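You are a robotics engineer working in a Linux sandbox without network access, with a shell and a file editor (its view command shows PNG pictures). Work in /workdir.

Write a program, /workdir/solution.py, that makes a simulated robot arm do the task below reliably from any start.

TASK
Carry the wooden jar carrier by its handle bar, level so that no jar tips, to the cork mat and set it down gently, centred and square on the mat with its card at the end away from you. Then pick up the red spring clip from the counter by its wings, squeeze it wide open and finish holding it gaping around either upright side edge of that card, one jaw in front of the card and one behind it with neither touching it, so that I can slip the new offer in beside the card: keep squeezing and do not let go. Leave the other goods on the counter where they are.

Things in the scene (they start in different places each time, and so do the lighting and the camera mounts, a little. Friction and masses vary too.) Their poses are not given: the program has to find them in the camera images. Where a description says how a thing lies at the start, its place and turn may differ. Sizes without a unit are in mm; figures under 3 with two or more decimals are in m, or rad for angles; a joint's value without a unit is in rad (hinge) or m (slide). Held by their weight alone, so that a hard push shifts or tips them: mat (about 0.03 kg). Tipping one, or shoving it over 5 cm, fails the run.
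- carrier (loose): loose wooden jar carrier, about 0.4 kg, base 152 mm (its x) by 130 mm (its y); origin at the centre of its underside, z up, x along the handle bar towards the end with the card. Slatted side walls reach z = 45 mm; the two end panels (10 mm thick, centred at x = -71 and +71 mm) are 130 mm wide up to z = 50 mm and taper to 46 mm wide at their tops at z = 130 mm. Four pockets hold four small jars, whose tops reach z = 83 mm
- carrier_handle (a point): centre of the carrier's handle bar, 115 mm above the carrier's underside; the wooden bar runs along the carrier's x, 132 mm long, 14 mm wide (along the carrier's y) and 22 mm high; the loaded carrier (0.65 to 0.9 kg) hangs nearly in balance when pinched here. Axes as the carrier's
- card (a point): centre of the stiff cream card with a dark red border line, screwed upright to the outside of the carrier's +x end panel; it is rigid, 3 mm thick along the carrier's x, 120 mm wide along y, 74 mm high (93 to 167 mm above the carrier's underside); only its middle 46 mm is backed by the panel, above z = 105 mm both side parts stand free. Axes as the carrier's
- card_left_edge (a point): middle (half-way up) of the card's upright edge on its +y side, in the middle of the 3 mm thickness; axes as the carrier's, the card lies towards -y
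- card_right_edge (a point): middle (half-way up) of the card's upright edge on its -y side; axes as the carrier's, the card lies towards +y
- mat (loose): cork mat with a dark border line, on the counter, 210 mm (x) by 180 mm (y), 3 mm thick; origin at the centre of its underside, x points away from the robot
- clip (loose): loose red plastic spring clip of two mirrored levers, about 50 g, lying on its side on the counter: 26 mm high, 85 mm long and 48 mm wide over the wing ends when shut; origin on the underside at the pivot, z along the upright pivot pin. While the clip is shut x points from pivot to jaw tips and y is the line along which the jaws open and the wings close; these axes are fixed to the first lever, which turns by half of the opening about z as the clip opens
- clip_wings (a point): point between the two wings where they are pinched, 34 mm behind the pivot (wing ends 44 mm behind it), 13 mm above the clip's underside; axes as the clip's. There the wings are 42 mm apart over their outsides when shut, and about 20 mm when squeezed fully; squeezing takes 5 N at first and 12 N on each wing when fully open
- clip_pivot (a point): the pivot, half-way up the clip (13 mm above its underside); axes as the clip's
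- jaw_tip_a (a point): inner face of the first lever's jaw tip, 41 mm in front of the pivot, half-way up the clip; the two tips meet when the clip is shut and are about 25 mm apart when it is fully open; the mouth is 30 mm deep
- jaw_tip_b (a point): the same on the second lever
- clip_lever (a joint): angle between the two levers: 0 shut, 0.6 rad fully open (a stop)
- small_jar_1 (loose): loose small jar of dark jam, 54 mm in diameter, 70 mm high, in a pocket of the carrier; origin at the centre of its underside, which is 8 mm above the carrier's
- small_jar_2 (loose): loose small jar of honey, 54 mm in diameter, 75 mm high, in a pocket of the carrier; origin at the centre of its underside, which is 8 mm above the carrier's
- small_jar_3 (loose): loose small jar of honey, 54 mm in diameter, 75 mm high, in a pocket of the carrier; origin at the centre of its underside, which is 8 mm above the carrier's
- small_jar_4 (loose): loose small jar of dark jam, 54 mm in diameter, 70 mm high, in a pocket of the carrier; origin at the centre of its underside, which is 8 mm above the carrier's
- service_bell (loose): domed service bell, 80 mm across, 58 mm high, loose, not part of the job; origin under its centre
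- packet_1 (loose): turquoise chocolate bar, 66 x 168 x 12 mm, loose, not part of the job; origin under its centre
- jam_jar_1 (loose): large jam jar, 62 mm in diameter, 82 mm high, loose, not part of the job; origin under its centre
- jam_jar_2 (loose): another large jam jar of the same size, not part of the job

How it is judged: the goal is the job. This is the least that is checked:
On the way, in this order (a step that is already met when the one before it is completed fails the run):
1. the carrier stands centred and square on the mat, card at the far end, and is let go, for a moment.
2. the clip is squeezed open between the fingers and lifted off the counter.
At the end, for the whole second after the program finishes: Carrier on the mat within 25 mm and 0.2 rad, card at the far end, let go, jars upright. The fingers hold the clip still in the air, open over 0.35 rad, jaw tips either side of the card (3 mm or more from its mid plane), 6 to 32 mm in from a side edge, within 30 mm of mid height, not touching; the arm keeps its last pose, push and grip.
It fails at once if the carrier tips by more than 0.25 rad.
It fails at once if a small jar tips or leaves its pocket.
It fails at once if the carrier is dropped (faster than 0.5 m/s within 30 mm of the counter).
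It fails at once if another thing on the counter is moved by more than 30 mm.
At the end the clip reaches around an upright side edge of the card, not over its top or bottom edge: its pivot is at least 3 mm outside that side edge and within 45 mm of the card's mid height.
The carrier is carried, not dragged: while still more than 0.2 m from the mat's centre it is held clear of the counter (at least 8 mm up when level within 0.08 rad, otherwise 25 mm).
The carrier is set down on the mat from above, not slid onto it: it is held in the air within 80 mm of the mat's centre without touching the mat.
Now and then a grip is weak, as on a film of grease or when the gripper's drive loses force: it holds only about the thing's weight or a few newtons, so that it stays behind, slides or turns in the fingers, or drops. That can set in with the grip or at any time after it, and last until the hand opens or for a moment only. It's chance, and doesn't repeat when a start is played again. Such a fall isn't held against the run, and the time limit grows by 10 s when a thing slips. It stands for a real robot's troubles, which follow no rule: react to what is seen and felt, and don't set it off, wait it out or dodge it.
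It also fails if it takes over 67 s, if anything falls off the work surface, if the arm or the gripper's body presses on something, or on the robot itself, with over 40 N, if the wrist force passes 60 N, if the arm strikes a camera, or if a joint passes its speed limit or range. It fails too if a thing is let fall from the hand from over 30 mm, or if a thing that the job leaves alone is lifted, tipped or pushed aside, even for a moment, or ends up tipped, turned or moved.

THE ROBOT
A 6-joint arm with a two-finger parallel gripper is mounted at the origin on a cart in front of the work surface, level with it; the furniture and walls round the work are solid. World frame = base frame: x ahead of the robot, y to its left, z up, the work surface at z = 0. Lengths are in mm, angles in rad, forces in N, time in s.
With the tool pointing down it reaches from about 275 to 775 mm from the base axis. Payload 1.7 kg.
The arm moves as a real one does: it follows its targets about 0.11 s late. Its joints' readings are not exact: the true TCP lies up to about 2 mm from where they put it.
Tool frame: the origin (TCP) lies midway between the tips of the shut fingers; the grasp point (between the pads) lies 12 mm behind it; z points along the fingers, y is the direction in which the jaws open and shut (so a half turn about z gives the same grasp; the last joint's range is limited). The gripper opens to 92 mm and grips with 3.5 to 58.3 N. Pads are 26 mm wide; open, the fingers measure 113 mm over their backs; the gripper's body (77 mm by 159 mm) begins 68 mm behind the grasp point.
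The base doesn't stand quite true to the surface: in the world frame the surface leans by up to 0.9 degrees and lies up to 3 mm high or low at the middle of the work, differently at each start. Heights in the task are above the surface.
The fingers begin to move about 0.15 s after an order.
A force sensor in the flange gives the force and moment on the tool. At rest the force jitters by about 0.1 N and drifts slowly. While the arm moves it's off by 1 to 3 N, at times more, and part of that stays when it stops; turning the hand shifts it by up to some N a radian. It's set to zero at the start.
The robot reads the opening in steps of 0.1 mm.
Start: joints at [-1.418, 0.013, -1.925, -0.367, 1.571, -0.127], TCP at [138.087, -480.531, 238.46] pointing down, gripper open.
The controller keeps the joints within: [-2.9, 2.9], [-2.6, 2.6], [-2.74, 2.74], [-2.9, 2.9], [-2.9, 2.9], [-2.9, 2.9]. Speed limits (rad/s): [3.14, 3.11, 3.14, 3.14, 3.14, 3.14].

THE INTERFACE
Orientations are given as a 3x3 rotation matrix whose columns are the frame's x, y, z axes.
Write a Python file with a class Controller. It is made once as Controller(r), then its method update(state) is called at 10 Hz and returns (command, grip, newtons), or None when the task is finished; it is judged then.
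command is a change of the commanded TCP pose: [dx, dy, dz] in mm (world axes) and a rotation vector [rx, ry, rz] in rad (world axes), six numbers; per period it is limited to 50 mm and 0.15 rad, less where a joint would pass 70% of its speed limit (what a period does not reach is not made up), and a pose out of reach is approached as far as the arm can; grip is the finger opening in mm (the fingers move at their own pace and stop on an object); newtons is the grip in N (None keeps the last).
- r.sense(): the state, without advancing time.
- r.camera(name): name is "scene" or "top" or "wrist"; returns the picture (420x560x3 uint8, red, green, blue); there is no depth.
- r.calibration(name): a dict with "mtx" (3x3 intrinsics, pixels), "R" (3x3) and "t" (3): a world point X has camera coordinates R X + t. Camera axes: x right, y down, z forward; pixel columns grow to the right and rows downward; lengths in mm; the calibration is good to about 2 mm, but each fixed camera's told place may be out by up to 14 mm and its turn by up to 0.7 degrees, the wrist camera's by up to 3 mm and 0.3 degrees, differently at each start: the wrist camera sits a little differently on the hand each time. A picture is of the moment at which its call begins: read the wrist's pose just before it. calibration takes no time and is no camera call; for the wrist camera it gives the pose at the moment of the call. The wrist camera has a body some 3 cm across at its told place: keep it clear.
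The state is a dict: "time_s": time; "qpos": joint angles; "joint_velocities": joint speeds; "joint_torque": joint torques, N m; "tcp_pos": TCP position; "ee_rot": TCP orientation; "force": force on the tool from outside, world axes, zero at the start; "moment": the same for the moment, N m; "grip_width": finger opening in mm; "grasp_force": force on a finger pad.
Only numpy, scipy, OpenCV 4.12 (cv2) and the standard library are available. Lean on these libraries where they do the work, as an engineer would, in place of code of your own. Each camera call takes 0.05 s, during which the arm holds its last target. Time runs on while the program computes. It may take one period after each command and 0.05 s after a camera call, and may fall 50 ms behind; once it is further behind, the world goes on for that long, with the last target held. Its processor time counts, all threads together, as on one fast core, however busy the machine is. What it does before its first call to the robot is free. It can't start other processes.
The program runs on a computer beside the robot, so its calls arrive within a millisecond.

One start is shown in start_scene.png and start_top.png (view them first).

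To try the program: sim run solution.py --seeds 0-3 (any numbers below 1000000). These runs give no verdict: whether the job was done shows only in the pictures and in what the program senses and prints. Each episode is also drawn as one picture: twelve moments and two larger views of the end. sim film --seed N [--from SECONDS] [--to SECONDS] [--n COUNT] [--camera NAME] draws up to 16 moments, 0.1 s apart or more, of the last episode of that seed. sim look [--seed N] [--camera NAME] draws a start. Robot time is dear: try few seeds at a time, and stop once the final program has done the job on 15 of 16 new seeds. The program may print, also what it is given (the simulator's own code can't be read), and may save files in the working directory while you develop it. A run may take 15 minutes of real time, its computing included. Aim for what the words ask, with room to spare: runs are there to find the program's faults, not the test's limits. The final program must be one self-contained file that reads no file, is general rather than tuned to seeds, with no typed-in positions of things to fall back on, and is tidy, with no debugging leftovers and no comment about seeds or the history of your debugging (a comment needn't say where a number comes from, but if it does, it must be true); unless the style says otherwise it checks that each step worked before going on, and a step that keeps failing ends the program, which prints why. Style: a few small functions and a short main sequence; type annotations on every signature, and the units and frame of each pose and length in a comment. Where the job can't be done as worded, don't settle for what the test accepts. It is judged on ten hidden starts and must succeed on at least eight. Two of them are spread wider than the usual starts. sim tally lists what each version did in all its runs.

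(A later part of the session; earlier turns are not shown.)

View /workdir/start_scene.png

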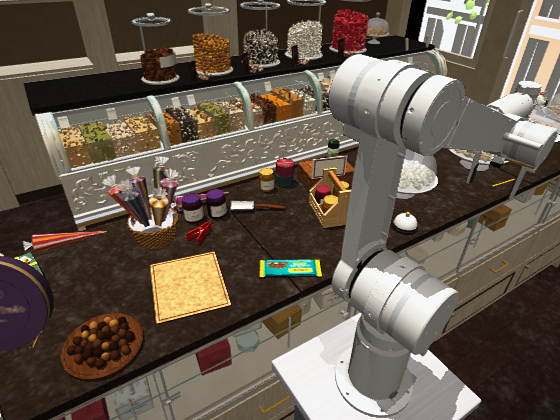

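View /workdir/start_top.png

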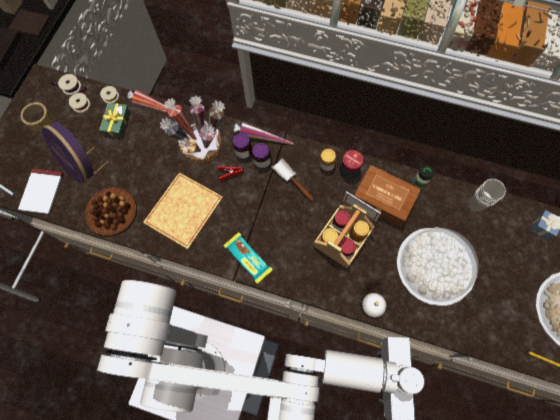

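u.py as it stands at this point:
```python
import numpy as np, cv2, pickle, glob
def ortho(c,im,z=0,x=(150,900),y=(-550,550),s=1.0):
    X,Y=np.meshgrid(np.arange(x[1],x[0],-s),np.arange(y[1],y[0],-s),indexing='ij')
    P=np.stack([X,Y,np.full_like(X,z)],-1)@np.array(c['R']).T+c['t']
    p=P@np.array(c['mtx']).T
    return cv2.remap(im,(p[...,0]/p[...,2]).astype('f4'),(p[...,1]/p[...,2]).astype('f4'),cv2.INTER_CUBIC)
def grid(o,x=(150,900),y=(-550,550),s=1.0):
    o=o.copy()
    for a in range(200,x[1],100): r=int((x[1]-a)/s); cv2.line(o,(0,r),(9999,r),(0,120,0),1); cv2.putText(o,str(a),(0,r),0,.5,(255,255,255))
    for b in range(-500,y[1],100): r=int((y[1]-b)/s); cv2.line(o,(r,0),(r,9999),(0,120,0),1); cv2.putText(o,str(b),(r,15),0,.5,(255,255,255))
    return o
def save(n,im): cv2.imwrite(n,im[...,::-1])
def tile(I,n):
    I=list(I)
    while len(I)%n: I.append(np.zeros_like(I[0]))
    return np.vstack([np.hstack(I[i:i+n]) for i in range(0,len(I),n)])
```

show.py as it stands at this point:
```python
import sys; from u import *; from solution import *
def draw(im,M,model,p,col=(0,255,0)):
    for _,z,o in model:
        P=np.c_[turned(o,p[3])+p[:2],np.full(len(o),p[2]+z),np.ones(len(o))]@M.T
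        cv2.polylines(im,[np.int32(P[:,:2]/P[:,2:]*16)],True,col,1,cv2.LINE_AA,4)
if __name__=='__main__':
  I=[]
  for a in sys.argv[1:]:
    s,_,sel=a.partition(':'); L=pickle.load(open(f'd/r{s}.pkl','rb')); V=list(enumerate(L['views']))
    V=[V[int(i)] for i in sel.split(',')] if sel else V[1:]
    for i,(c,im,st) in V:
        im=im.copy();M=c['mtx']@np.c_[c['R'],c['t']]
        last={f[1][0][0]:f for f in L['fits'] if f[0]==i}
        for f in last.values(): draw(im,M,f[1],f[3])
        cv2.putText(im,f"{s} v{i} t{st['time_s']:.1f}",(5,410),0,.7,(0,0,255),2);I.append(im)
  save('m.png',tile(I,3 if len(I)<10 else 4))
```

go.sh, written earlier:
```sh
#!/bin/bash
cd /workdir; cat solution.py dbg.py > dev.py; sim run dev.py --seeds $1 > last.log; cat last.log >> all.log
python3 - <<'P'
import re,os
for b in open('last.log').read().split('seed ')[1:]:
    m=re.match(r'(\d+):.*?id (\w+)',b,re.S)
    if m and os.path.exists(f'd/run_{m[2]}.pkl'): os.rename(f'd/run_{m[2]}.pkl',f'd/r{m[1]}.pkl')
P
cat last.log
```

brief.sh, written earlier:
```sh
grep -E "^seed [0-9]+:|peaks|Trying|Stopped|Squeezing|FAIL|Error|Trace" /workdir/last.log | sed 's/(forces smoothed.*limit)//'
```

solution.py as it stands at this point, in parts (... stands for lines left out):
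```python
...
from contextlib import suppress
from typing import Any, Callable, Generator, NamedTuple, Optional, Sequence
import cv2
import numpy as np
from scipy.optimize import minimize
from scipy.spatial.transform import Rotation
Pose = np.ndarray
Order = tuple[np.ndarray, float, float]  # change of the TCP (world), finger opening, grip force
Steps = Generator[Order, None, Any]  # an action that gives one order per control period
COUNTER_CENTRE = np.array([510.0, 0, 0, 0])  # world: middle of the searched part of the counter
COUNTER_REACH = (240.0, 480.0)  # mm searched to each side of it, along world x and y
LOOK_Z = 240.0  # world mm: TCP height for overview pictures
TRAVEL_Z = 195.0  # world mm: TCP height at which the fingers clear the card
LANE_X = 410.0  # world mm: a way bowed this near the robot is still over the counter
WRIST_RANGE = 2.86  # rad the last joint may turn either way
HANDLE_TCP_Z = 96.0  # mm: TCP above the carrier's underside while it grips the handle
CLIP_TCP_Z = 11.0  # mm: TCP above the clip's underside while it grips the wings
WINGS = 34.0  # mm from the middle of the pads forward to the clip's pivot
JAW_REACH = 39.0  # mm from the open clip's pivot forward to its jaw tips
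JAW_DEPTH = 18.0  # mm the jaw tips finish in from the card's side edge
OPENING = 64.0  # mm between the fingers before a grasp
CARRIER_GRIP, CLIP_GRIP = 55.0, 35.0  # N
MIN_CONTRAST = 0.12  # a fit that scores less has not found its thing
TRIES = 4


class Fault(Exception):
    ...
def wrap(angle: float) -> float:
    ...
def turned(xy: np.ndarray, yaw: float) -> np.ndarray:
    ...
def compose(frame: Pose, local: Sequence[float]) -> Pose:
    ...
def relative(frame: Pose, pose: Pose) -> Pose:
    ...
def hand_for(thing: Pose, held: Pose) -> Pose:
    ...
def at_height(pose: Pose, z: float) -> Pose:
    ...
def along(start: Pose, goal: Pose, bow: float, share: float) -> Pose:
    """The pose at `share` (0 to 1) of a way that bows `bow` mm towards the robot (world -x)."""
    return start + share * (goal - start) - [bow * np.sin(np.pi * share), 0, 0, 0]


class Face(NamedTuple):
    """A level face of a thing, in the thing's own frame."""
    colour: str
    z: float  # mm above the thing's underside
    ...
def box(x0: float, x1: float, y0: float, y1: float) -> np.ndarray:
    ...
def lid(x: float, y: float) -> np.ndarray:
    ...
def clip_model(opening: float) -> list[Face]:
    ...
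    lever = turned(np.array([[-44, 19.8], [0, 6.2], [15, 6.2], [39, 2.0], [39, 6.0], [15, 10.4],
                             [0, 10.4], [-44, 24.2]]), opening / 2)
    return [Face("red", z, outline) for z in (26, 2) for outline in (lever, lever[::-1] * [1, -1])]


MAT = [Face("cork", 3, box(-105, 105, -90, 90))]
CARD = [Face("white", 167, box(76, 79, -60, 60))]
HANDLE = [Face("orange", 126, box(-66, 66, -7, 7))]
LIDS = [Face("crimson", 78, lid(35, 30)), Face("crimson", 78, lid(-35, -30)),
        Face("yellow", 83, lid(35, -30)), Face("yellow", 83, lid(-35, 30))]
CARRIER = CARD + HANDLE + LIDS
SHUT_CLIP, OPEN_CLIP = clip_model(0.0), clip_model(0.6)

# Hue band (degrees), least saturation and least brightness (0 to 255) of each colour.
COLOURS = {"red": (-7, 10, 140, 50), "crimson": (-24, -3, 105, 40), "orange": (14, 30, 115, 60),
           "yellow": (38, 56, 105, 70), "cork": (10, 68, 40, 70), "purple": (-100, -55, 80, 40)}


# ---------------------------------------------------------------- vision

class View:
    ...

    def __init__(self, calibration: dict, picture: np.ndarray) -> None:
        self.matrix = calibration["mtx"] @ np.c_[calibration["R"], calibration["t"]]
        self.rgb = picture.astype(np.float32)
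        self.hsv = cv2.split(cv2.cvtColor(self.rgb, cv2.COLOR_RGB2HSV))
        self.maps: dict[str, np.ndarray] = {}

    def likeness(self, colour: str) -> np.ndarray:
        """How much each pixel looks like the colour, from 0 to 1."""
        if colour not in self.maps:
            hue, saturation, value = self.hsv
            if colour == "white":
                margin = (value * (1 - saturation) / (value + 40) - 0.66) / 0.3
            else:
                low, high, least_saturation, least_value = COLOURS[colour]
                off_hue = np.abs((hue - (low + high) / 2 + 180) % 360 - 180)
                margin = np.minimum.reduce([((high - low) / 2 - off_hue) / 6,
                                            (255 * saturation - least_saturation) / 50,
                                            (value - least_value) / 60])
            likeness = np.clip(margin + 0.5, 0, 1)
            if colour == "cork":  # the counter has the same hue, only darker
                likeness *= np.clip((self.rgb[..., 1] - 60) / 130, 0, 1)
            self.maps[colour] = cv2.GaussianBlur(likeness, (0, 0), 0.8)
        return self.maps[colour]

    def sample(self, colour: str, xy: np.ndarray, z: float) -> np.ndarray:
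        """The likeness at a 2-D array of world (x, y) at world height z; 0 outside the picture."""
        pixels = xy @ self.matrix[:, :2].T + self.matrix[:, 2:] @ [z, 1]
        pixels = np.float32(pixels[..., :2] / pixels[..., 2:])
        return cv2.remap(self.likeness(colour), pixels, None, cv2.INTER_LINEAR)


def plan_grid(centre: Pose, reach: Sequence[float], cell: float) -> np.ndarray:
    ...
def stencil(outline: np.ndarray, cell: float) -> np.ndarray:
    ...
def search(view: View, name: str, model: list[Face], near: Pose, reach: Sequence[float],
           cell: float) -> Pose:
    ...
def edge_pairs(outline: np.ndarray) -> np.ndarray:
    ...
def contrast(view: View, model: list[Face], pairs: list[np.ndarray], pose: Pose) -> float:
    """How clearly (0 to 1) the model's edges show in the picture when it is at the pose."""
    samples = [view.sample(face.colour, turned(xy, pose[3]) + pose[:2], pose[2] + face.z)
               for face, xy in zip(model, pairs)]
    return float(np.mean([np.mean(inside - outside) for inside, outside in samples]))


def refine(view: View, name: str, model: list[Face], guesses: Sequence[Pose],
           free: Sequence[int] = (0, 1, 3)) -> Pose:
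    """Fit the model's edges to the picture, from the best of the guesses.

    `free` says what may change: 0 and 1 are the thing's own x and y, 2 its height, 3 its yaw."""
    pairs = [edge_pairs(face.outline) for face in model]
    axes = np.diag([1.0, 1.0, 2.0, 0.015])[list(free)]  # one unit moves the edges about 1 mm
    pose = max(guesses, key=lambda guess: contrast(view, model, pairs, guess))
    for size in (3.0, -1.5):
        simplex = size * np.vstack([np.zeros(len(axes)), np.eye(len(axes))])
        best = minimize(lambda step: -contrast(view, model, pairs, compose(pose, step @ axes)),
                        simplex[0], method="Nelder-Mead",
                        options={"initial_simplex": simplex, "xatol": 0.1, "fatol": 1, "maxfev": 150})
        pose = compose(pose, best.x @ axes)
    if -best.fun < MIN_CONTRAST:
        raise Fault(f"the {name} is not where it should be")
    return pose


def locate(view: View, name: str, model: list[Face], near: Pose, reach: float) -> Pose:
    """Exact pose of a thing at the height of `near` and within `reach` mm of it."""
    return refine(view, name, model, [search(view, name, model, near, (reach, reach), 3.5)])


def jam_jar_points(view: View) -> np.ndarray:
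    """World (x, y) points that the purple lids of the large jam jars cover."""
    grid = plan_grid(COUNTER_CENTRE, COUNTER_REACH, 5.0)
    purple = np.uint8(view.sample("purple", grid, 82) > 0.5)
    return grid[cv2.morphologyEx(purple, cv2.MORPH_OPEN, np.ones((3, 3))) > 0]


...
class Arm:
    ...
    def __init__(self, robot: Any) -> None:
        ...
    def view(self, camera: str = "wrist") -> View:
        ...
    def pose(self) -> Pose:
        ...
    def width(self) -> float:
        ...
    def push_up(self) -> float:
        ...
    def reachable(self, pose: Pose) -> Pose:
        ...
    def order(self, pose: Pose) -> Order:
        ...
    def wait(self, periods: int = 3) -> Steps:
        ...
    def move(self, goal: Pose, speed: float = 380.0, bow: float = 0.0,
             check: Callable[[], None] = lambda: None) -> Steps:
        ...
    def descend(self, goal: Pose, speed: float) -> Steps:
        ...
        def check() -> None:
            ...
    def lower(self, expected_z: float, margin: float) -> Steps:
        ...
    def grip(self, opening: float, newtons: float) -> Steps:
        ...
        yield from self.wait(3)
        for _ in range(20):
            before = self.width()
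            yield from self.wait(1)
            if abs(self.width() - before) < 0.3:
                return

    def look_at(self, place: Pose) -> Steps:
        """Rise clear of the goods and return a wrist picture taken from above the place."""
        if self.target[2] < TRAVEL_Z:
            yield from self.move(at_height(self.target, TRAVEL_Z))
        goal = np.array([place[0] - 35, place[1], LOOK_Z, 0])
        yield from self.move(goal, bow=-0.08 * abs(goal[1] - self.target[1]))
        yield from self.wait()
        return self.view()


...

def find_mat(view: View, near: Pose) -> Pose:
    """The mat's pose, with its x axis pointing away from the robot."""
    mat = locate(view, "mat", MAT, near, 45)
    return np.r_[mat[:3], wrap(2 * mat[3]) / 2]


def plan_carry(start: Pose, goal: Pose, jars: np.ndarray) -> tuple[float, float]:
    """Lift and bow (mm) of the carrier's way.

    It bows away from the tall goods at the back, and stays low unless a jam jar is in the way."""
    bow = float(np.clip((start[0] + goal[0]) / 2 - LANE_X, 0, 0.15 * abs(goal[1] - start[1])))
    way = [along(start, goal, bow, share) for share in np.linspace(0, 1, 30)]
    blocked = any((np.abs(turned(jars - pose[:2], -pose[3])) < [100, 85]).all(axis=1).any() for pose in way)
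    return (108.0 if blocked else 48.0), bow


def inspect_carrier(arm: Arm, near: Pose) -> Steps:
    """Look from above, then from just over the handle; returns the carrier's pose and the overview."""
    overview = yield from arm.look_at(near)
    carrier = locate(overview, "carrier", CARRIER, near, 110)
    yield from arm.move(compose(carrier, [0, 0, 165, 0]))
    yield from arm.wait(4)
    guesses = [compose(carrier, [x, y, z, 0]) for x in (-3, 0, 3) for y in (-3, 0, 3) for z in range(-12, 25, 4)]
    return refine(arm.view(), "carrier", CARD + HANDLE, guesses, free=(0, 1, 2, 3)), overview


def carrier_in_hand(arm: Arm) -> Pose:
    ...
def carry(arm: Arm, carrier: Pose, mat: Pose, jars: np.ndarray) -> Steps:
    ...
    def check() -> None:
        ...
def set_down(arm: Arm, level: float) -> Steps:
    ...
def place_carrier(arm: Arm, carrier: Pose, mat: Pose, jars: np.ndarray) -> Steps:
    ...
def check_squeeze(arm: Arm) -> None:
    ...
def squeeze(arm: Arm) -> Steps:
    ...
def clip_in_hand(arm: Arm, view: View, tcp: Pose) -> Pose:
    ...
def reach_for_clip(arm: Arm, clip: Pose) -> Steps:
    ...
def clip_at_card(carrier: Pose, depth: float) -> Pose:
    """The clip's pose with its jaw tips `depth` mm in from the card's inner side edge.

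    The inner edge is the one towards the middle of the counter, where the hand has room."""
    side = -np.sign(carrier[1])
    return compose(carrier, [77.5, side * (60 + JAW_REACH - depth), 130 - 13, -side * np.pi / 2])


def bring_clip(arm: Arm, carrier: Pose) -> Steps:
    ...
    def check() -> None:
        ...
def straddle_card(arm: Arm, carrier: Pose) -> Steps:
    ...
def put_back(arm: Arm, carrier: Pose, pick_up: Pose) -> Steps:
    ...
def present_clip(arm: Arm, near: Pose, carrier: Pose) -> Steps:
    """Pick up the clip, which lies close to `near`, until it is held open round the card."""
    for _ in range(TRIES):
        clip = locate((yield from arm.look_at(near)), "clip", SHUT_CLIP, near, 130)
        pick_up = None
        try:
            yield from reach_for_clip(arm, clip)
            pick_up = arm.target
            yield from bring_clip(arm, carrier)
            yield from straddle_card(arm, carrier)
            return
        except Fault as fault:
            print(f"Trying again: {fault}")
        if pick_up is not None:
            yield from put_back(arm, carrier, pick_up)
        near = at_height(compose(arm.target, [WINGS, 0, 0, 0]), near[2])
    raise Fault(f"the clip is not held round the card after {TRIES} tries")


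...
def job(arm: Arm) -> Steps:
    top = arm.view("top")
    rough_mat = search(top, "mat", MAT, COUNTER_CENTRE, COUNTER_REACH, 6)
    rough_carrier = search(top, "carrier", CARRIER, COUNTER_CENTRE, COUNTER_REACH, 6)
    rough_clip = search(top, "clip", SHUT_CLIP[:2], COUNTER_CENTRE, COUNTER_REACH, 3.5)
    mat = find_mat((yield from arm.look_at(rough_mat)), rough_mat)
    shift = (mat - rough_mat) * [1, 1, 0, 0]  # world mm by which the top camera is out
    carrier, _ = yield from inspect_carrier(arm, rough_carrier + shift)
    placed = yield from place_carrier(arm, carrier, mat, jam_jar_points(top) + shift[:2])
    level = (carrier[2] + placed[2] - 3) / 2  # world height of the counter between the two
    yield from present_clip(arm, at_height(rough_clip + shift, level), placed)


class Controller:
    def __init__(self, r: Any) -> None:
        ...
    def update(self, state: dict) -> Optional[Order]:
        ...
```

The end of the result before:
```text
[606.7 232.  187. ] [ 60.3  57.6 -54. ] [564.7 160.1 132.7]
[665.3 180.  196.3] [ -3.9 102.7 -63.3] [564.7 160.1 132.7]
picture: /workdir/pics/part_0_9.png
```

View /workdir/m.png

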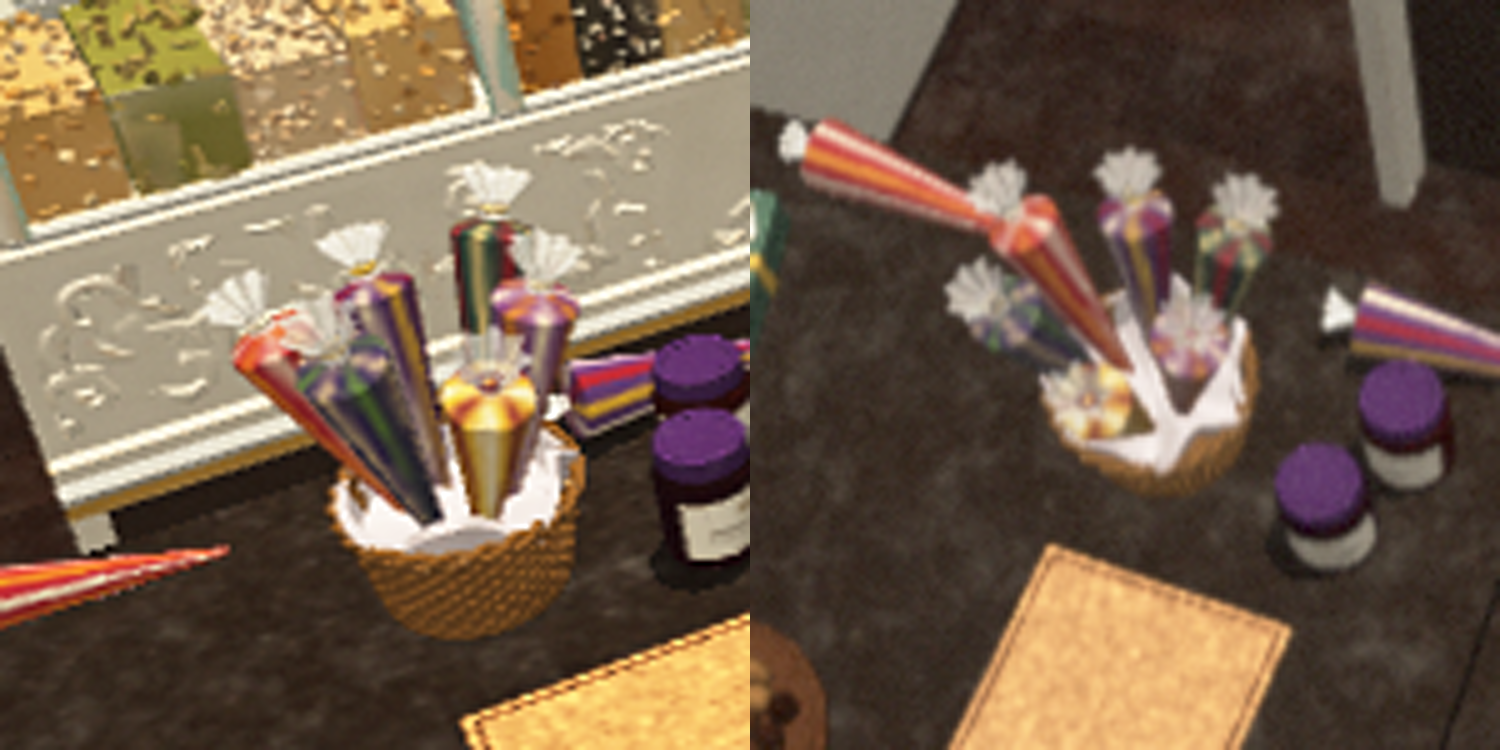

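```bash
cd /workdir; python3 - <<'E'
s=open('solution.py').read()
def between(a,b,new):
    global s
    i=s.index(a);j=s.index(b,i); s=s[:i]+new+s[j:]
def rep(a,b):
    global s
    assert a in s,a; s=s.replace(a,b)
between("HANDLE = [Face","SHUT_CLIP, OPEN",'''HANDLE = [Face("any", 126, box(-66, 66, -7, 7))]
CARRIER = CARD + [Face("crimson", 78, lid(35, 30)), Face("crimson", 78, lid(-35, -30))]
''')
between('COLOURS = {','\n\n# ---','''COLOURS = {"red": (-8, 12, 125, 50), "crimson": (-26, 9, 90, 40), "cork": (10, 68, 40, 70),
           "purple": (-100, -55, 80, 40)}
''')
rep("    colour: str\n",'    colour: str  # one of COLOURS, "white", or "any" for an outline of no certain colour\n')
between("    def likeness","    def sample",'''    def likeness(self, colour: str) -> np.ndarray:
        """How much each pixel looks like the colour, from 0 to 1."""
        hue, saturation, value = self.hsv
        if colour == "white":
            return np.clip((value * (1 - saturation) / (value + 40) - 0.5) / 0.33, 0, 1)
        low, high, least_saturation, least_value = COLOURS[colour]
        off_hue = np.abs((hue - (low + high) / 2 + 180) % 360 - 180)
        margin = np.minimum.reduce([((high - low) / 2 - off_hue) / 6, (value - least_value) / 60,
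                                    (255 * saturation - least_saturation) / 50])
        likeness = np.clip(margin + 0.5, 0, 1)
        if colour == "cork":  # the counter has the same hue, only darker
            likeness *= np.clip((self.rgb[..., 1] - 60) / 130, 0, 1)
        return likeness

''')
rep('''        self.maps: dict[str, np.ndarray] = {}''','''        self.maps = {"any": cv2.GaussianBlur(self.rgb, (0, 0), 0.8)}''')
rep('''        pixels = xy @ self.matrix''','''        if colour not in self.maps:
            self.maps[colour] = cv2.GaussianBlur(self.likeness(colour), (0, 0), 0.8)
        pixels = xy @ self.matrix''')
rep("cv2.remap(self.likeness(colour),","cv2.remap(self.maps[colour],")
between("    samples = [view","\n\ndef refine",'''    scores = []
    for face, xy in zip(model, pairs):
        inside, outside = view.sample(face.colour, turned(xy, pose[3]) + pose[:2], pose[2] + face.z)
        step = inside - outside
        scores.append(np.mean(np.tanh(np.abs(step).sum(axis=1) / 100) if face.colour == "any" else step))
    return float(np.mean(scores))
''')
between("def locate","def jam_jar_points","")
between("    def look_at","def plan_carry",'''    def look_at(self, place: Pose, behind: float) -> Steps:
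        """Rise clear of the goods; returns a wrist picture with the TCP `behind` mm short of the place."""
        if self.target[2] < TRAVEL_Z:
            yield from self.move(at_height(self.target, TRAVEL_Z))
        goal = np.array([place[0] - behind, place[1], LOOK_Z, 0])
        yield from self.move(goal, bow=-0.08 * abs(goal[1] - self.target[1]))
        yield from self.wait()
        return self.view()


def find(arm: Arm, name: str, model: list[Face], near: Pose, reach: float) -> Steps:
    """The pose of a thing at the height of `near` and within `reach` mm of it, and the view of it."""
    for behind in (35, 5, 70):
        view = yield from arm.look_at(near, behind)
        with suppress(Fault):
            return refine(view, name, model, [search(view, name, model, near, (reach, reach), 3.5)]), view
    raise Fault(f"cannot find the {name} with the wrist camera")


# ---------------------------------------------------------------- the carrier

''')
rep('''    overview = yield from arm.look_at(near)
    carrier = locate(overview, "carrier", CARRIER, near, 110)
''','''    carrier, overview = yield from find(arm, "carrier", CARRIER, near, 110)
''')
rep('''clip = locate((yield from arm.look_at(near)), "clip", SHUT_CLIP, near, 130)''','''clip, _ = yield from find(arm, "clip", SHUT_CLIP, near, 130)''')
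rep('''    mat = find_mat((yield from arm.look_at(rough_mat)), rough_mat)
''','''    mat, _ = yield from find(arm, "mat", MAT, rough_mat, 45)
    mat[3] = wrap(2 * mat[3]) / 2  # its x axis points away from the robot
''')
rep("130 - 13, -side","CLIP_HEIGHT, -side")
rep("OPENING = 64.0","CLIP_HEIGHT = 127.0  # mm from the carrier's underside up to the clip's: 10 mm above the card's middle\nOPENING = 64.0")
open('solution.py','w').write(s)
E
cat > t6.py <<'E'
from u import *; from solution import *; import solution as S, time
cv2.setNumThreads(1); np.set_printoptions(precision=1,suppress=True,linewidth=220)
def alt(im):
    f=im.astype(float)
    return [im,np.uint8(np.clip(f*.6,0,255)),np.uint8(np.clip(f*1.2+12,0,255))]
def sc(v,m,p): return round(contrast(v,m,[edge_pairs(f.outline) for f in m],p),2)
def tr(fn):
    try: return fn()
    except Fault as e: return np.full(4,np.nan)
seen=set()
print('top')
for f in sorted(glob.glob('d/s0*')):
    c,im=pickle.load(open(f,'rb'))['top'];o=[]
    for n,m,cell in(('mat',MAT,6),('car',CARRIER,6),('clip',SHUT_CLIP[:2],3.5)):
        P=np.array([tr(lambda:search(View(c,i),n,m,COUNTER_CENTRE,COUNTER_REACH,cell)) for i in alt(im)])
        o+=[n,P[0,:2],np.abs(P-P[0])[:,:2].max().round()]
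    print(f,*o)
for f in sorted(glob.glob('d/r*.pkl')):
    L=pickle.load(open(f,'rb'));o=[];
    if f=='d/r1.pkl':continue
    for i,(c,im,st) in enumerate(L['views']):
        if i==0: continue
        z=st['tcp_pos'][2];w=st['grip_width'];tcp=np.r_[st['tcp_pos'],np.arctan2(st['ee_rot'][1,0],st['ee_rot'][0,0])]
        fit=[x for x in L['fits'] if x[0]==i]; col=fit[0][1][0][0] if fit else 'white'
        if z>230:
            m,r=dict(cork=(MAT,45),white=(CARRIER,110),red=(SHUT_CLIP,130))[col];near=np.r_[tcp[:2]+[35,0],0,0]
            fn=lambda v:refine(v,'',m,[search(v,'',m,near,(r,r),3.5)])
        elif col=='white' and w>50:
            m=CARD+HANDLE;car=fit[0][3];g=at_height(car,0)+[1.5,-1.5,0,.02]
            fn=lambda v:refine(v,'',m,[compose(g,[x,y,z,0]) for x in (-3,0,3) for y in (-3,0,3) for z in range(-12,25,4)],(0,1,2,3))
        elif col=='white' and w<15:
            m=CARD+HANDLE
            fn=lambda v:refine(v,'',m,[compose(tcp,[x,y,z-96,0]) for x in range(-9,10,3) for y in range(-3,4) for z in range(-36,9,3)],(0,1,2,3))
        else: continue
        Vs=[View(c,k) for k in alt(im)];P=np.array([tr(lambda:fn(v)) for v in Vs]);ref=fit[0][3] if fit else P[0]
        d=P-ref;d[:,3]=(wrap(2*d[:,3])/2 if col=='cork' else wrap(d[:,3]))*50
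        if z>230:d[:,2]=0
        o+=[f"{col[0]}{i}:{np.abs(d).max():.1f}/{min(sc(v,m,np.nan_to_num(p)) for v,p in zip(Vs,P))}"]
    print(f,*o)
E
OMP_NUM_THREADS=1 python3 t6.py
```

```text
top
d/s000.pkl mat [ 462. -294.] 0.0 car [462. 240.] 0.0 clip [493.  -71.5] 0.0
d/s001.pkl mat [456. 222.] 0.0 car [ 432. -330.] 6.0 clip [566.5 -85.5] 4.0
d/s002.pkl mat [ 516. -318.] 0.0 car [510. 192.] 0.0 clip [584.  30.] 4.0
d/s003.pkl mat [414. 198.] 0.0 car [ 516. -270.] 0.0 clip [626.   9.] 0.0
d/s004.pkl mat [ 474. -300.] 0.0 car [498. 174.] 6.0 clip [496.5 -68. ] 4.0
d/s005.pkl mat [498. 246.] 0.0 car [ 456. -288.] 0.0 clip [563.   47.5] 4.0
d/s006.pkl mat [ 486. -306.] 0.0 car [456. 204.] 0.0 clip [552.5 -22.5] 7.0
d/s007.pkl mat [450. 240.] 0.0 car [ 444. -312.] 0.0 clip [545.5  47.5] 4.0
d/s008.pkl mat [ 498. -252.] 0.0 car [450. 204.] 0.0 clip [482.5   2. ] 4.0
d/s009.pkl mat [480. 264.] 0.0 car [ 438. -234.] 0.0 clip [605.   9.] 4.0
d/s010.pkl mat [ 444. -282.] 0.0 car [468. 138.] 0.0 clip [521.  -92.5] 0.0
d/s011.pkl mat [ 480. -282.] 0.0 car [438. 186.] 0.0 clip [524.5  58. ] 4.0
d/s012.pkl mat [456. 180.] 0.0 car [ 480. -264.] 0.0 clip [633.   47.5] 4.0
d/s013.pkl mat [498. 198.] 0.0 car [ 444. -282.] 0.0 clip [563. -12.] 4.0
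d/s014.pkl mat [438. 168.] 6.0 car [ 450. -294.] 6.0 clip [486.  -85.5] 0.0
d/s015.pkl mat [ 402. -306.] 0.0 car [450. 258.] 6.0 clip [524.5 -99.5] 0.0
d/s016.pkl mat [438. 180.] 0.0 car [ 444. -270.] 0.0 clip [507.   26.5] 4.0
d/s017.pkl mat [ 408. -324.] 0.0 car [468. 162.] 6.0 clip [563.   33.5] 0.0
d/s018.pkl mat [468. 252.] 0.0 car [ 510. -318.] 6.0 clip [496.5  96.5] 4.0
d/s019.pkl mat [468. 276.] 6.0 car [ 462. -318.] 0.0 clip [563.   19.5] 0.0
d/r10.pkl c1:0.3/0.31 w2:0.3/0.51 w3:0.8/0.65 w4:0.4/0.63 w5:0.3/0.63 w6:0.4/0.61 w7:0.4/0.55 w8:1.5/0.66 r9:0.2/0.49
d/r11.pkl c1:0.4/0.16 w2:1.6/0.39 w3:1.6/0.68 w4:0.6/0.71 w5:0.5/0.71 w6:0.3/0.65 w7:0.9/0.47 w8:1.0/0.66 r9:0.6/0.5
d/r12.pkl c1:77.8/0.15 w2:1.4/0.52 w3:1.9/0.67 w4:0.5/0.62 w5:0.3/0.62 w6:2.4/0.6 w7:1.9/0.51 w8:1.1/0.6 r9:0.6/0.48
d/r13.pkl c1:nan/0.0 w2:0.9/0.53 w3:0.9/0.61 w4:0.2/0.63 w5:0.2/0.62 w6:0.3/0.64 w7:1.1/0.46 w8:0.3/0.64 r9:0.2/0.47
d/r14.pkl c1:22.0/0.19 w2:1.0/0.52 w3:2.1/0.57 w4:0.2/0.56 w5:0.2/0.56 w6:0.2/0.63 w7:0.1/0.44
d/r15.pkl c1:0.6/0.24 w2:0.3/0.45
d/r16.pkl c1:nan/0.0 w2:1.5/0.56 w3:1.7/0.61 w4:0.4/0.62 w5:0.3/0.62 w6:0.3/0.64 w7:0.3/0.64 w8:2.0/0.52 r9:0.7/0.52
d/r17.pkl c1:0.8/0.27 w2:1.0/0.53 w3:0.6/0.66 w4:0.3/0.64 w5:2.6/0.63 w6:7.8/0.56 w7:2.8/0.56 w8:1.1/0.54 r9:1.6/0.51
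d/r2.pkl c1:0.6/0.18 w2:0.4/0.49 w3:2.6/0.64 w4:0.3/0.64 w5:0.2/0.59 w6:0.2/0.59 w7:0.3/0.61 w8:0.9/0.47 r9:0.9/0.38
d/r3.pkl c1:0.4/0.29 w2:0.6/0.43 w3:3.0/0.63 w4:0.4/0.61 w5:0.3/0.59 w6:0.2/0.6 w7:0.6/0.47 w8:4.1/0.62 r9:0.5/0.48
d/r4.pkl c1:0.3/0.29 w2:0.6/0.47 w3:1.3/0.65 w4:0.2/0.61 w5:7.7/0.58 w6:5.2/0.58 w7:0.3/0.5 w8:1.0/0.65 w9:0.4/0.62 w10:7.1/0.58 w11:0.3/0.63 w12:0.6/0.58 w13:4.1/0.63 r14:0.2/0.44
d/r5.pkl c1:nan/0.0 w2:1.5/0.46 w3:1.8/0.69 w4:0.1/0.62 w5:0.3/0.62 w6:0.4/0.61 w7:0.7/0.58 w8:2.2/0.63 r9:0.1/0.61
d/r6.pkl c1:0.3/0.27 w2:0.7/0.47 w3:0.9/0.65 w4:0.4/0.67 w5:0.3/0.66 w6:0.4/0.65 w7:0.7/0.45 w8:0.8/0.64 r9:0.6/0.52
d/r7.pkl c1:nan/0.0 w2:0.2/0.47 w3:2.0/0.63 w4:0.2/0.61 w5:1.8/0.59 w6:0.4/0.62 w7:0.6/0.56 w8:2.0/0.61 r9:0.1/0.57
d/r8.pkl c1:0.3/0.33 w2:1.4/0.49 w3:2.1/0.67 w4:0.4/0.62 w5:0.3/0.62 w6:0.2/0.6 w7:1.5/0.54 w8:1.3/0.59 r9:0.3/0.47
d/r9.pkl c1:78.2/0.12 w2:1.9/0.51 w3:1.3/0.62 w4:0.3/0.61 w5:0.8/0.62 w6:1.6/0.61 w7:1.4/0.49 w8:1.1/0.59 r9:0.2/0.55
```

```bash
cd /workdir; python3 - <<'E'
s=open('solution.py').read()
def rep(a,b):
    global s
    assert a in s,a; s=s.replace(a,b)
rep('''        if colour == "cork":  # the counter has the same hue, only darker
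            likeness *= np.clip((self.rgb[..., 1] - 60) / 130, 0, 1)
''','''        if colour == "cork":  # mainly bright: the counter has its hue, and glare bleaches it
            return (0.6 + 0.4 * likeness) * np.clip((self.rgb[..., 1] - 60) / 170, 0, 1)
''')
rep('''    if -best.fun < MIN_CONTRAST:
''','''    coloured = [face for face in model if face.colour != "any"]
    if contrast(view, coloured, [edge_pairs(face.outline) for face in coloured], pose) < MIN_CONTRAST:
''')
open('solution.py','w').write(s)
E
OMP_NUM_THREADS=1 python3 t6.py | awk '/^d\/s/{print $1,$2,$3,$4,$5,$6} /^d\/r/{print $1,$2}' | paste - - - -; python3 - <<'E'
import sys;sys.path.insert(0,'/workdir')
import os;os.chdir('/workdir')
from u import *; from solution import *
# margin of the mat over its best rival in the top picture
for f in sorted(glob.glob('d/s0*')):
    v=View(*pickle.load(open(f,'rb'))['top']);o=[]
    for m,cell in((MAT,6),(CARRIER,6),(SHUT_CLIP[:2],3.5)):
        g=plan_grid(COUNTER_CENTRE,np.add(COUNTER_REACH,120),cell);P=[v.sample(k.colour,g,k.z) for k in m]
        S=np.max([np.mean([cv2.filter2D(p,-1,stencil(turned(k.outline,y),cell)) for k,p in zip(m,P)],0) for y in np.linspace(-np.pi,np.pi,32,endpoint=False)],0)
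        S[~(abs(g-COUNTER_CENTRE[:2])<=COUNTER_REACH).all(2)]=0;b=g.reshape(-1,2)[S.argmax()];s=S.max();S[np.linalg.norm(g-b,axis=2)<100]=0
        o+=[round(float(s),2),round(float(S.max()),2),g.reshape(-1,2)[S.argmax()].astype(int),'|']
    print(*o)
E
```

```text
d/s000.pkl mat [ 462. -294.] 0.0	d/s001.pkl mat [456. 222.] 0.0 car	d/s002.pkl mat [ 516. -318.] 0.0	d/s003.pkl mat [414. 198.] 0.0 car
d/s004.pkl mat [ 474. -300.] 0.0	d/s005.pkl mat [498. 246.] 0.0 car	d/s006.pkl mat [ 486. -306.] 0.0	d/s007.pkl mat [450. 240.] 0.0 car
d/s008.pkl mat [ 498. -252.] 0.0	d/s009.pkl mat [480. 264.] 0.0 car	d/s010.pkl mat [ 444. -282.] 0.0	d/s011.pkl mat [ 480. -282.] 0.0
d/s012.pkl mat [456. 180.] 0.0 car	d/s013.pkl mat [498. 198.] 0.0 car	d/s014.pkl mat [438. 168.] 6.0 car	d/s015.pkl mat [ 402. -306.] 0.0
d/s016.pkl mat [438. 180.] 0.0 car	d/s017.pkl mat [ 408. -324.] 0.0	d/s018.pkl mat [468. 252.] 0.0 car	d/s019.pkl mat [468. 276.] 6.0 car
d/r10.pkl c1:0.2/0.24	d/r11.pkl c1:0.4/0.12	d/r12.pkl c1:0.4/0.27	d/r13.pkl c1:0.5/0.25
d/r14.pkl c1:0.5/0.19	d/r15.pkl c1:0.6/0.19	d/r16.pkl c1:0.6/0.26	d/r17.pkl c1:0.8/0.2
d/r2.pkl c1:0.5/0.14	d/r3.pkl c1:0.3/0.23	d/r4.pkl c1:0.1/0.22	d/r5.pkl c1:0.2/0.27
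d/r6.pkl c1:0.2/0.21	d/r7.pkl c1:1.0/0.24	d/r8.pkl c1:0.2/0.25	d/r9.pkl c1:0.2/0.24
0.47 0.24 [486 252] | 0.46 0.26 [366 210] | 0.4 0.13 [531 285] |
0.59 0.25 [ 468 -336] | 0.56 0.22 [ 480 -240] | 0.4 0.17 [745 380] |
0.54 0.19 [540 192] | 0.46 0.21 [420 144] | 0.36 0.14 [584 236] |
0.46 0.22 [ 552 -270] | 0.58 0.24 [654  42] | 0.32 0.14 [748 345] |
0.52 0.18 [522 180] | 0.5 0.21 [408 126] | 0.36 0.15 [748 362] |
0.64 0.21 [ 498 -294] | 0.61 0.21 [ 384 -360] | 0.37 0.15 [741 327] |
0.47 0.2 [492 222] | 0.49 0.21 [378 138] | 0.4 0.14 [745 352] |
0.51 0.2 [ 486 -318] | 0.64 0.21 [ 378 -390] | 0.37 0.15 [748 352] |
0.57 0.19 [492 234] | 0.51 0.24 [378 132] | 0.34 0.17 [496 264] |
0.65 0.21 [ 474 -234] | 0.61 0.21 [ 366 -306] | 0.32 0.11 [ 409 -285] |
0.57 0.25 [504 150] | 0.53 0.22 [378  90] | 0.43 0.14 [538 187] |
0.5 0.2 [474 198] | 0.47 0.21 [534 222] | 0.39 0.15 [738 362] |
0.6 0.2 [ 522 -282] | 0.64 0.26 [654  72] | 0.35 0.13 [748 348] |
0.51 0.24 [ 480 -288] | 0.61 0.19 [594 -18] | 0.38 0.12 [ 500 -267] |
0.54 0.23 [ 492 -294] | 0.56 0.23 [ 498 -204] | 0.32 0.14 [748 380] |
0.5 0.19 [ 300 -306] | 0.44 0.26 [360 210] | 0.36 0.16 [524 303] |
0.5 0.19 [ 486 -282] | 0.59 0.19 [ 366 -336] | 0.34 0.16 [748 352] |
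0.56 0.22 [ 306 -330] | 0.47 0.21 [546 228] | 0.35 0.17 [535 222] |
0.48 0.19 [ 672 -372] | 0.55 0.2 [ 600 -270] | 0.32 0.14 [748 352] |
0.46 0.2 [ 504 -324] | 0.58 0.21 [ 552 -270] | 0.4 0.11 [748 359] |
```

```bash
cd /workdir; ./go.sh 14-15 >/dev/null; bash brief.sh; ./go.sh 18-25 >/dev/null; bash brief.sh; python3 show.py 14:-1 15:-1 18:-1 19:-1 20:-1 21:-1 22:-1 23:-1 24:-1 25:-1
```

View /workdir/m.png

```text
seed 14: ran (31.2 s, 1.05 s of it while the program computed)
  peaks : {'wrist_N': 12.58, 'joint_speed': 0.4}
seed 15: ran (31.55 s, 1.05 s of it while the program computed)
  peaks : {'wrist_N': 8.3, 'joint_speed': 0.39}
seed 18: ran (29.37 s, 0.97 s of it while the program computed)
  peaks : {'wrist_N': 9.54, 'joint_speed': 0.4}
seed 19: ran (29.57 s, 0.97 s of it while the program computed)
  peaks : {'wrist_N': 9.42, 'joint_speed': 0.4}
seed 20: ran (36.27 s, 0.97 s of it while the program computed)
  peaks : {'wrist_N': 8.88, 'joint_speed': 0.39}
seed 21: ran (32.22 s, 1.02 s of it while the program computed)
  peaks : {'wrist_N': 8.57, 'joint_speed': 0.39}
seed 22: ran (35.56 s, 0.96 s of it while the program computed)
  peaks : {'wrist_N': 9.41, 'joint_speed': 0.39}
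seed 23: ran (34.22 s, 1.02 s of it while the program computed)
  peaks : {'wrist_N': 9.16, 'joint_speed': 0.41}
seed 24: ran (28.03 s, 1.03 s of it while the program computed)
  peaks : {'wrist_N': 9.51, 'joint_speed': 0.36}
seed 25: ran (33.06 s, 0.96 s of it while the program computed)
  peaks : {'wrist_N': 9.31, 'joint_speed': 0.4}
```

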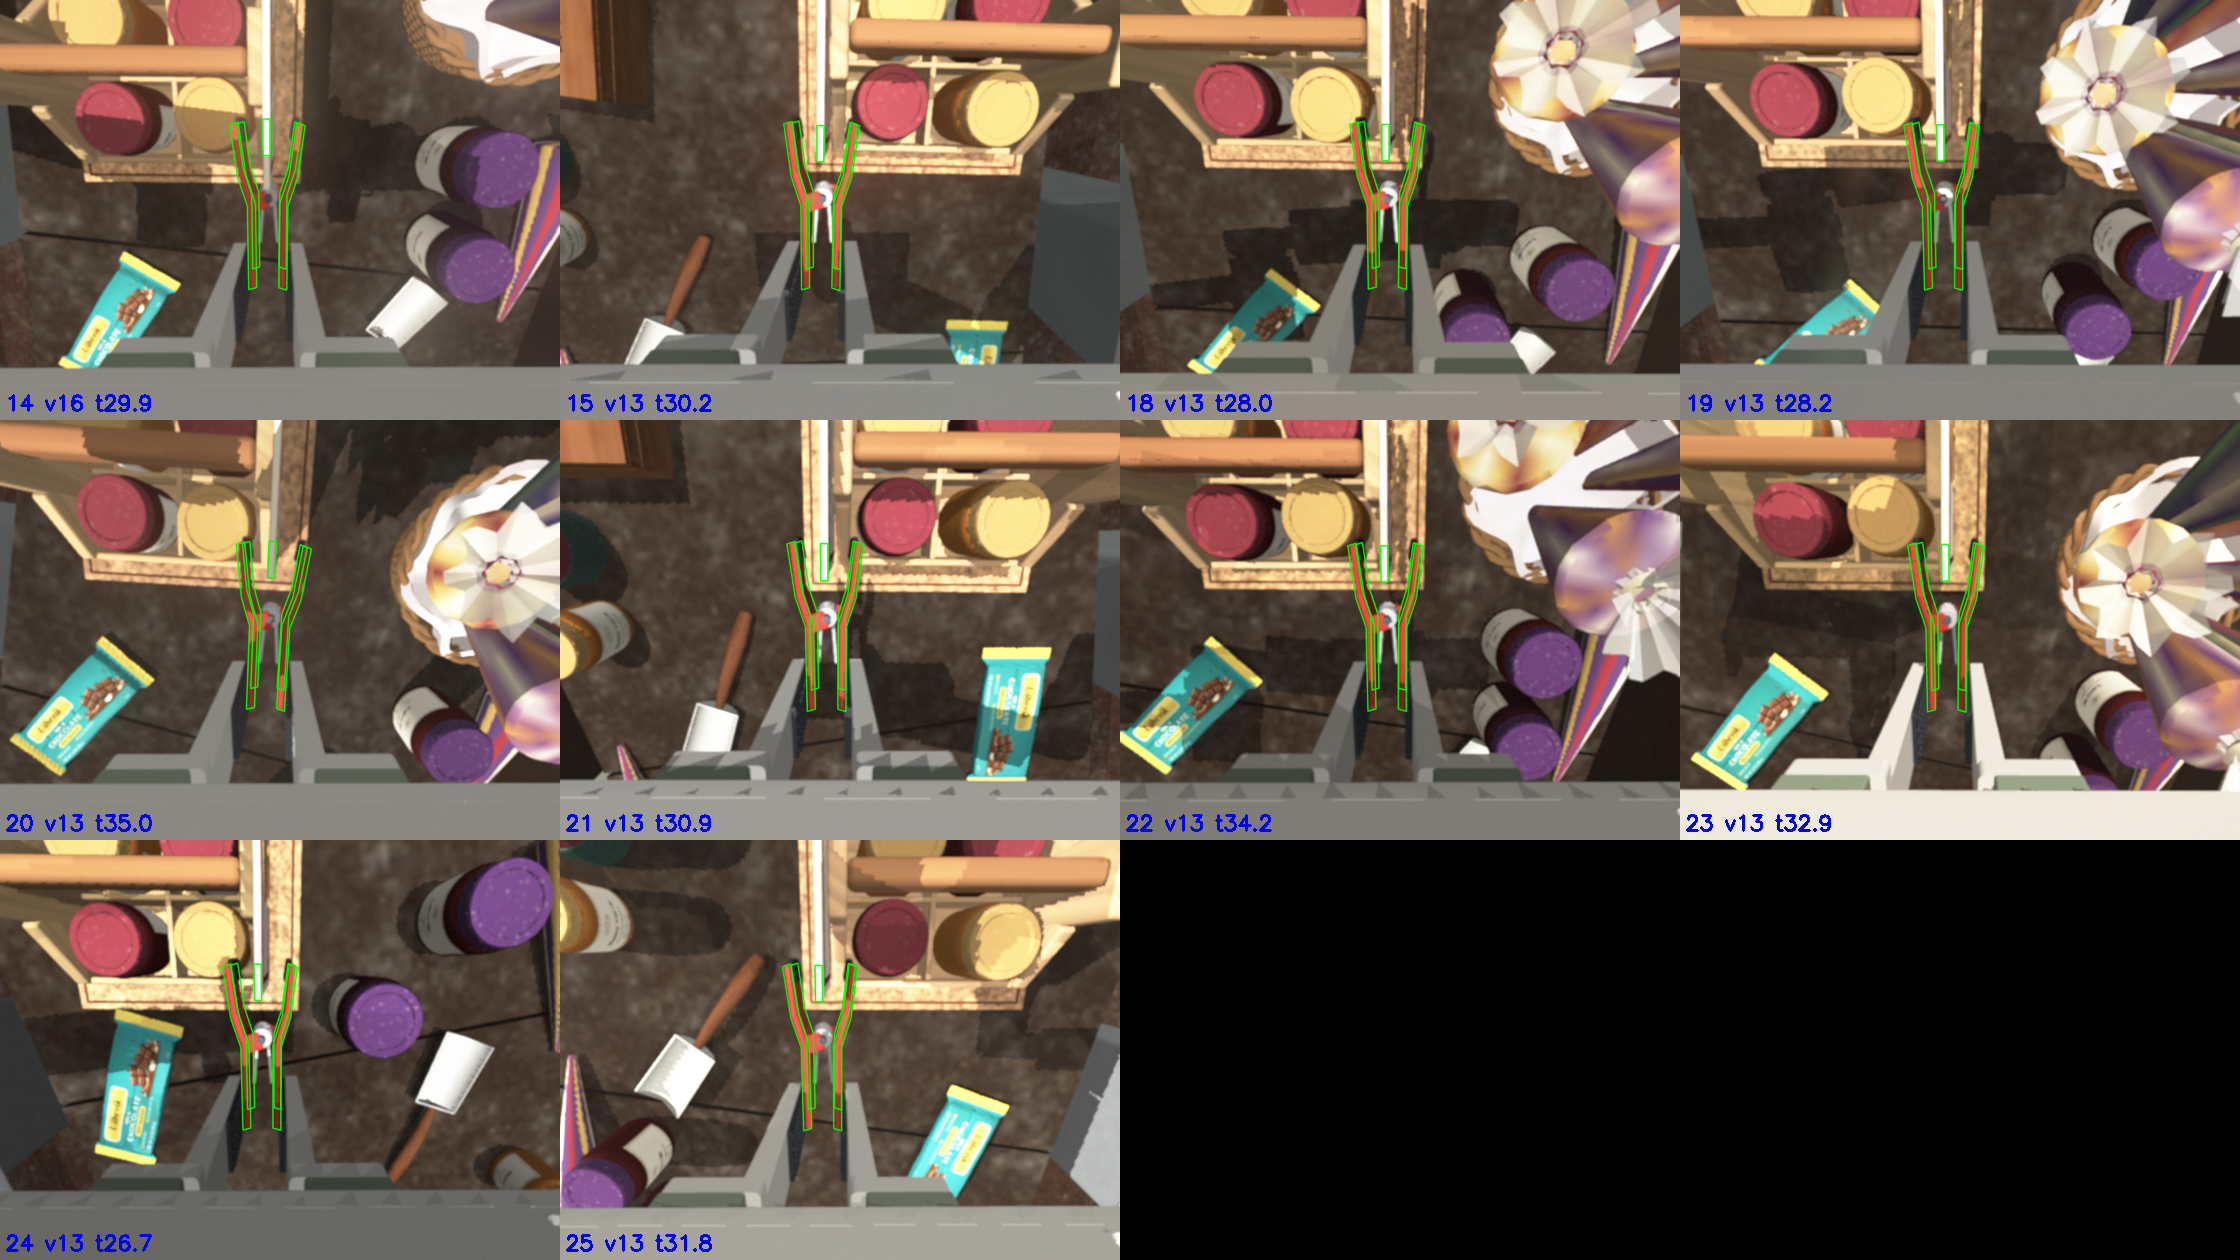

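```bash
cd /workdir; cat > t7.py <<'E'
from u import *; from solution import *
np.set_printoptions(precision=1,suppress=True,linewidth=220)
for f in sorted(glob.glob('d/r*.pkl')):
    L=pickle.load(open(f,'rb'))
    if f=='d/r1.pkl':continue
    car=[x for x in L['fits'] if x[1][0][0]=='white' and len(x[1])>1]
    if not car: continue
    mid=[relative(np.r_[L['views'][x[0]][2]['tcp_pos'],x[3][3]],x[3])[1] for x in L['fits'] if L['views'][x[0]][2]['grip_width']<15]
    car=car[-1][3];o=[]
    for x in L['fits']:
        c,im,st=L['views'][x[0]]
        if x[1][0][0]=='white' and 17<st['grip_width']<25:
            b=box(76,79,*((-60,-25) if car[1]>0 else (25,60)));r=[]
            for m in ([Face('white',167,b)],[Face('white',167,b),Face('any',167,b)]):
              for k in (im,np.uint8(np.clip(im*1.2+12,0,255)),np.uint8(im*.6)):
                try: r.append(relative(car,refine(View(c,k),'',m,[compose(car,[d,0,0,0]) for d in range(-7,8)],(0,)))[0])
                except Fault: r.append(np.nan)
            o+=[relative(car,x[3])[:2],np.array(r),'|']
    print(f,round(mid[0],1),*o[:6])
E
python3 t7.py
```

```text
d/r10.pkl 2.8 [ 5.7 -1.6] [5.5 5.7 5.5 5.7 5.8 5.7] | [ 5.3 -1.7] [5.5 5.6 5.4 5.4 5.6 5.4] |
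d/r11.pkl 0.5 [3.2 2.3] [3.3 3.3 3.3 3.2 3.1 3.3] | [3.1 2.6] [3.1 3.2 3.2 3.3 3.4 3.3] |
d/r12.pkl 1.1 [-2.6 -0.4] [-2.7 -2.6 -2.6 -2.7 -2.4 -2.5] | [-2.5 -0.5] [-2.4 -2.7 -2.4 -2.5 -2.7 -2.5] |
d/r13.pkl -0.6 [-0.1  0.3] [-0.1  0.  -0.1  0.   0.   0. ] | [0.1 0.4] [0.1 0.2 0.1 0.1 0.2 0. ] |
d/r14.pkl 0.2 [ 0.4 -1.6] [0.4 0.4 0.4 0.4 0.4 0.4] | [0.6 3.5] [0.6 0.6 0.6 0.7 0.6 0.6] |
d/r15.pkl 2.4 [ 4.1 -4.5] [4.  4.  4.  4.  4.4 4.1] | [ 3.9 -3.9] [3.9 3.7 3.9 3.9 3.8 3.9] |
d/r16.pkl 1.7 [-0.9 -2.4] [-1.  -1.1 -0.9 -1.  -1.  -0.9] | [-0.8 -2.1] [-0.9 -0.9 -0.8 -0.9 -0.9 -0.8] |
d/r17.pkl 1.3 [ 0.1 -3.1] [0.2 0.1 0.3 0.2 0.  0.2] | [ 0.3 -2.7] [0.2 0.1 0.3 0.1 0.1 0.3] |
d/r18.pkl 0.5 [ 0.9 -2.3] [0.9 0.9 0.9 0.9 0.9 0.9] | [ 1.  -2.1] [1.  1.  1.  1.  0.9 1. ] |
d/r19.pkl 2.5 [-1.7 -3.2] [-1.8 -1.8 -1.8 -1.7 -1.8 -1.7] | [-1.6 -3. ] [-1.6 -1.6 -1.7 -1.7 -1.7 -1.7] |
d/r2.pkl 0.6 [3.5 2.3] [3.4 3.4 3.4 3.4 3.2 3.4] | [3.2 2.3] [3.1 3.2 3.2 3.  3.2 3.1] |
d/r20.pkl 0.9 [-0.9 -1.4] [-1.4 -1.2 -1.5 -1.5 -1.5 -1.6] | [-1.1 -0. ] [-1.1 -0.9 -1.2 -1.1 -1.  -1.2] |
d/r21.pkl 0.6 [ 1.1 -1.4] [1.  1.4 1.  0.7 0.6 0.8] | [ 0.8 -0.9] [0.8 0.7 0.8 0.8 0.8 0.8] |
d/r22.pkl 0.8 [-0.5 -1.6] [-0.5 -0.6 -0.5 -0.5 -0.6 -0.5] | [-0.3 -1.5] [-0.3 -0.3 -0.3 -0.3 -0.3 -0.3] |
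d/r23.pkl 0.5 [-0.6 -0.7] [-0.5 -0.5 -0.5 -0.5 -0.5 -0.5] | [-0.4 -0.5] [-0.4 -0.4 -0.4 -0.5 -0.4 -0.5] |
d/r24.pkl 2.4 [-6.1 -1.8] [-6.2 -6.2 -6.2 -6.2 -6.4 -6.2] | [-6.2 -1.3] [-6.  -6.1 -6.  -6.  -6.2 -6. ] |
d/r25.pkl 2.8 [ 5.2 -1.7] [5.1 5.4 5.1 5.1 5.3 5.1] | [ 5.  -1.8] [4.9 5.2 4.9 5.  5.2 5. ] |
d/r3.pkl 0.9 [-2.  -1.5] [-2.  -1.9 -2.  -1.8 -1.7 -1.9] | [-1.9 -1.7] [-1.6 -1.6 -1.8 -1.6 -1.5 -1.6] |
d/r4.pkl 1.0 [ 1.7 -1.4] [1.6 1.8 1.6 1.5 1.6 1.5] | [ 1.6 -1.6] [1.5 1.5 1.5 1.5 1.5 1.5] |
d/r5.pkl 0.0 [-2.5  1.2] [-2.5 -2.5 -2.5 -2.4 -2.5 -2.5] | [-2.5  2.2] [-2.5 -2.5 -2.6 -2.7 -2.6 -2.6] |
d/r6.pkl 0.1 [ 1.3 -0.1] [1.3 1.3 1.3 1.3 1.2 1.3] | [ 1.1 -0.3] [1.1 1.2 1.1 1.2 1.3 1.2] |
d/r7.pkl 1.6 [-2.6 -2.6] [-2.6 -2.5 -2.6 -2.6 -2.4 -2.4] | [-2.4 -2.4] [-2.4 -2.4 -2.4 -2.4 -2.4 -2.4] |
d/r8.pkl 2.1 [ 3.3 -1. ] [3.3 3.3 3.2 3.3 3.3 3.3] | [ 3.2 -0.9] [3.2 3.3 3.2 3.2 3.3 3.2] |
d/r9.pkl -0.2 [-0.4  0.4] [-0.5 -0.5 -0.4 -0.4 -0.5 -0.4] | [-0.3  0.5] [-0.3 -0.4 -0.3 -0.3 -0.4 -0.3] |
```

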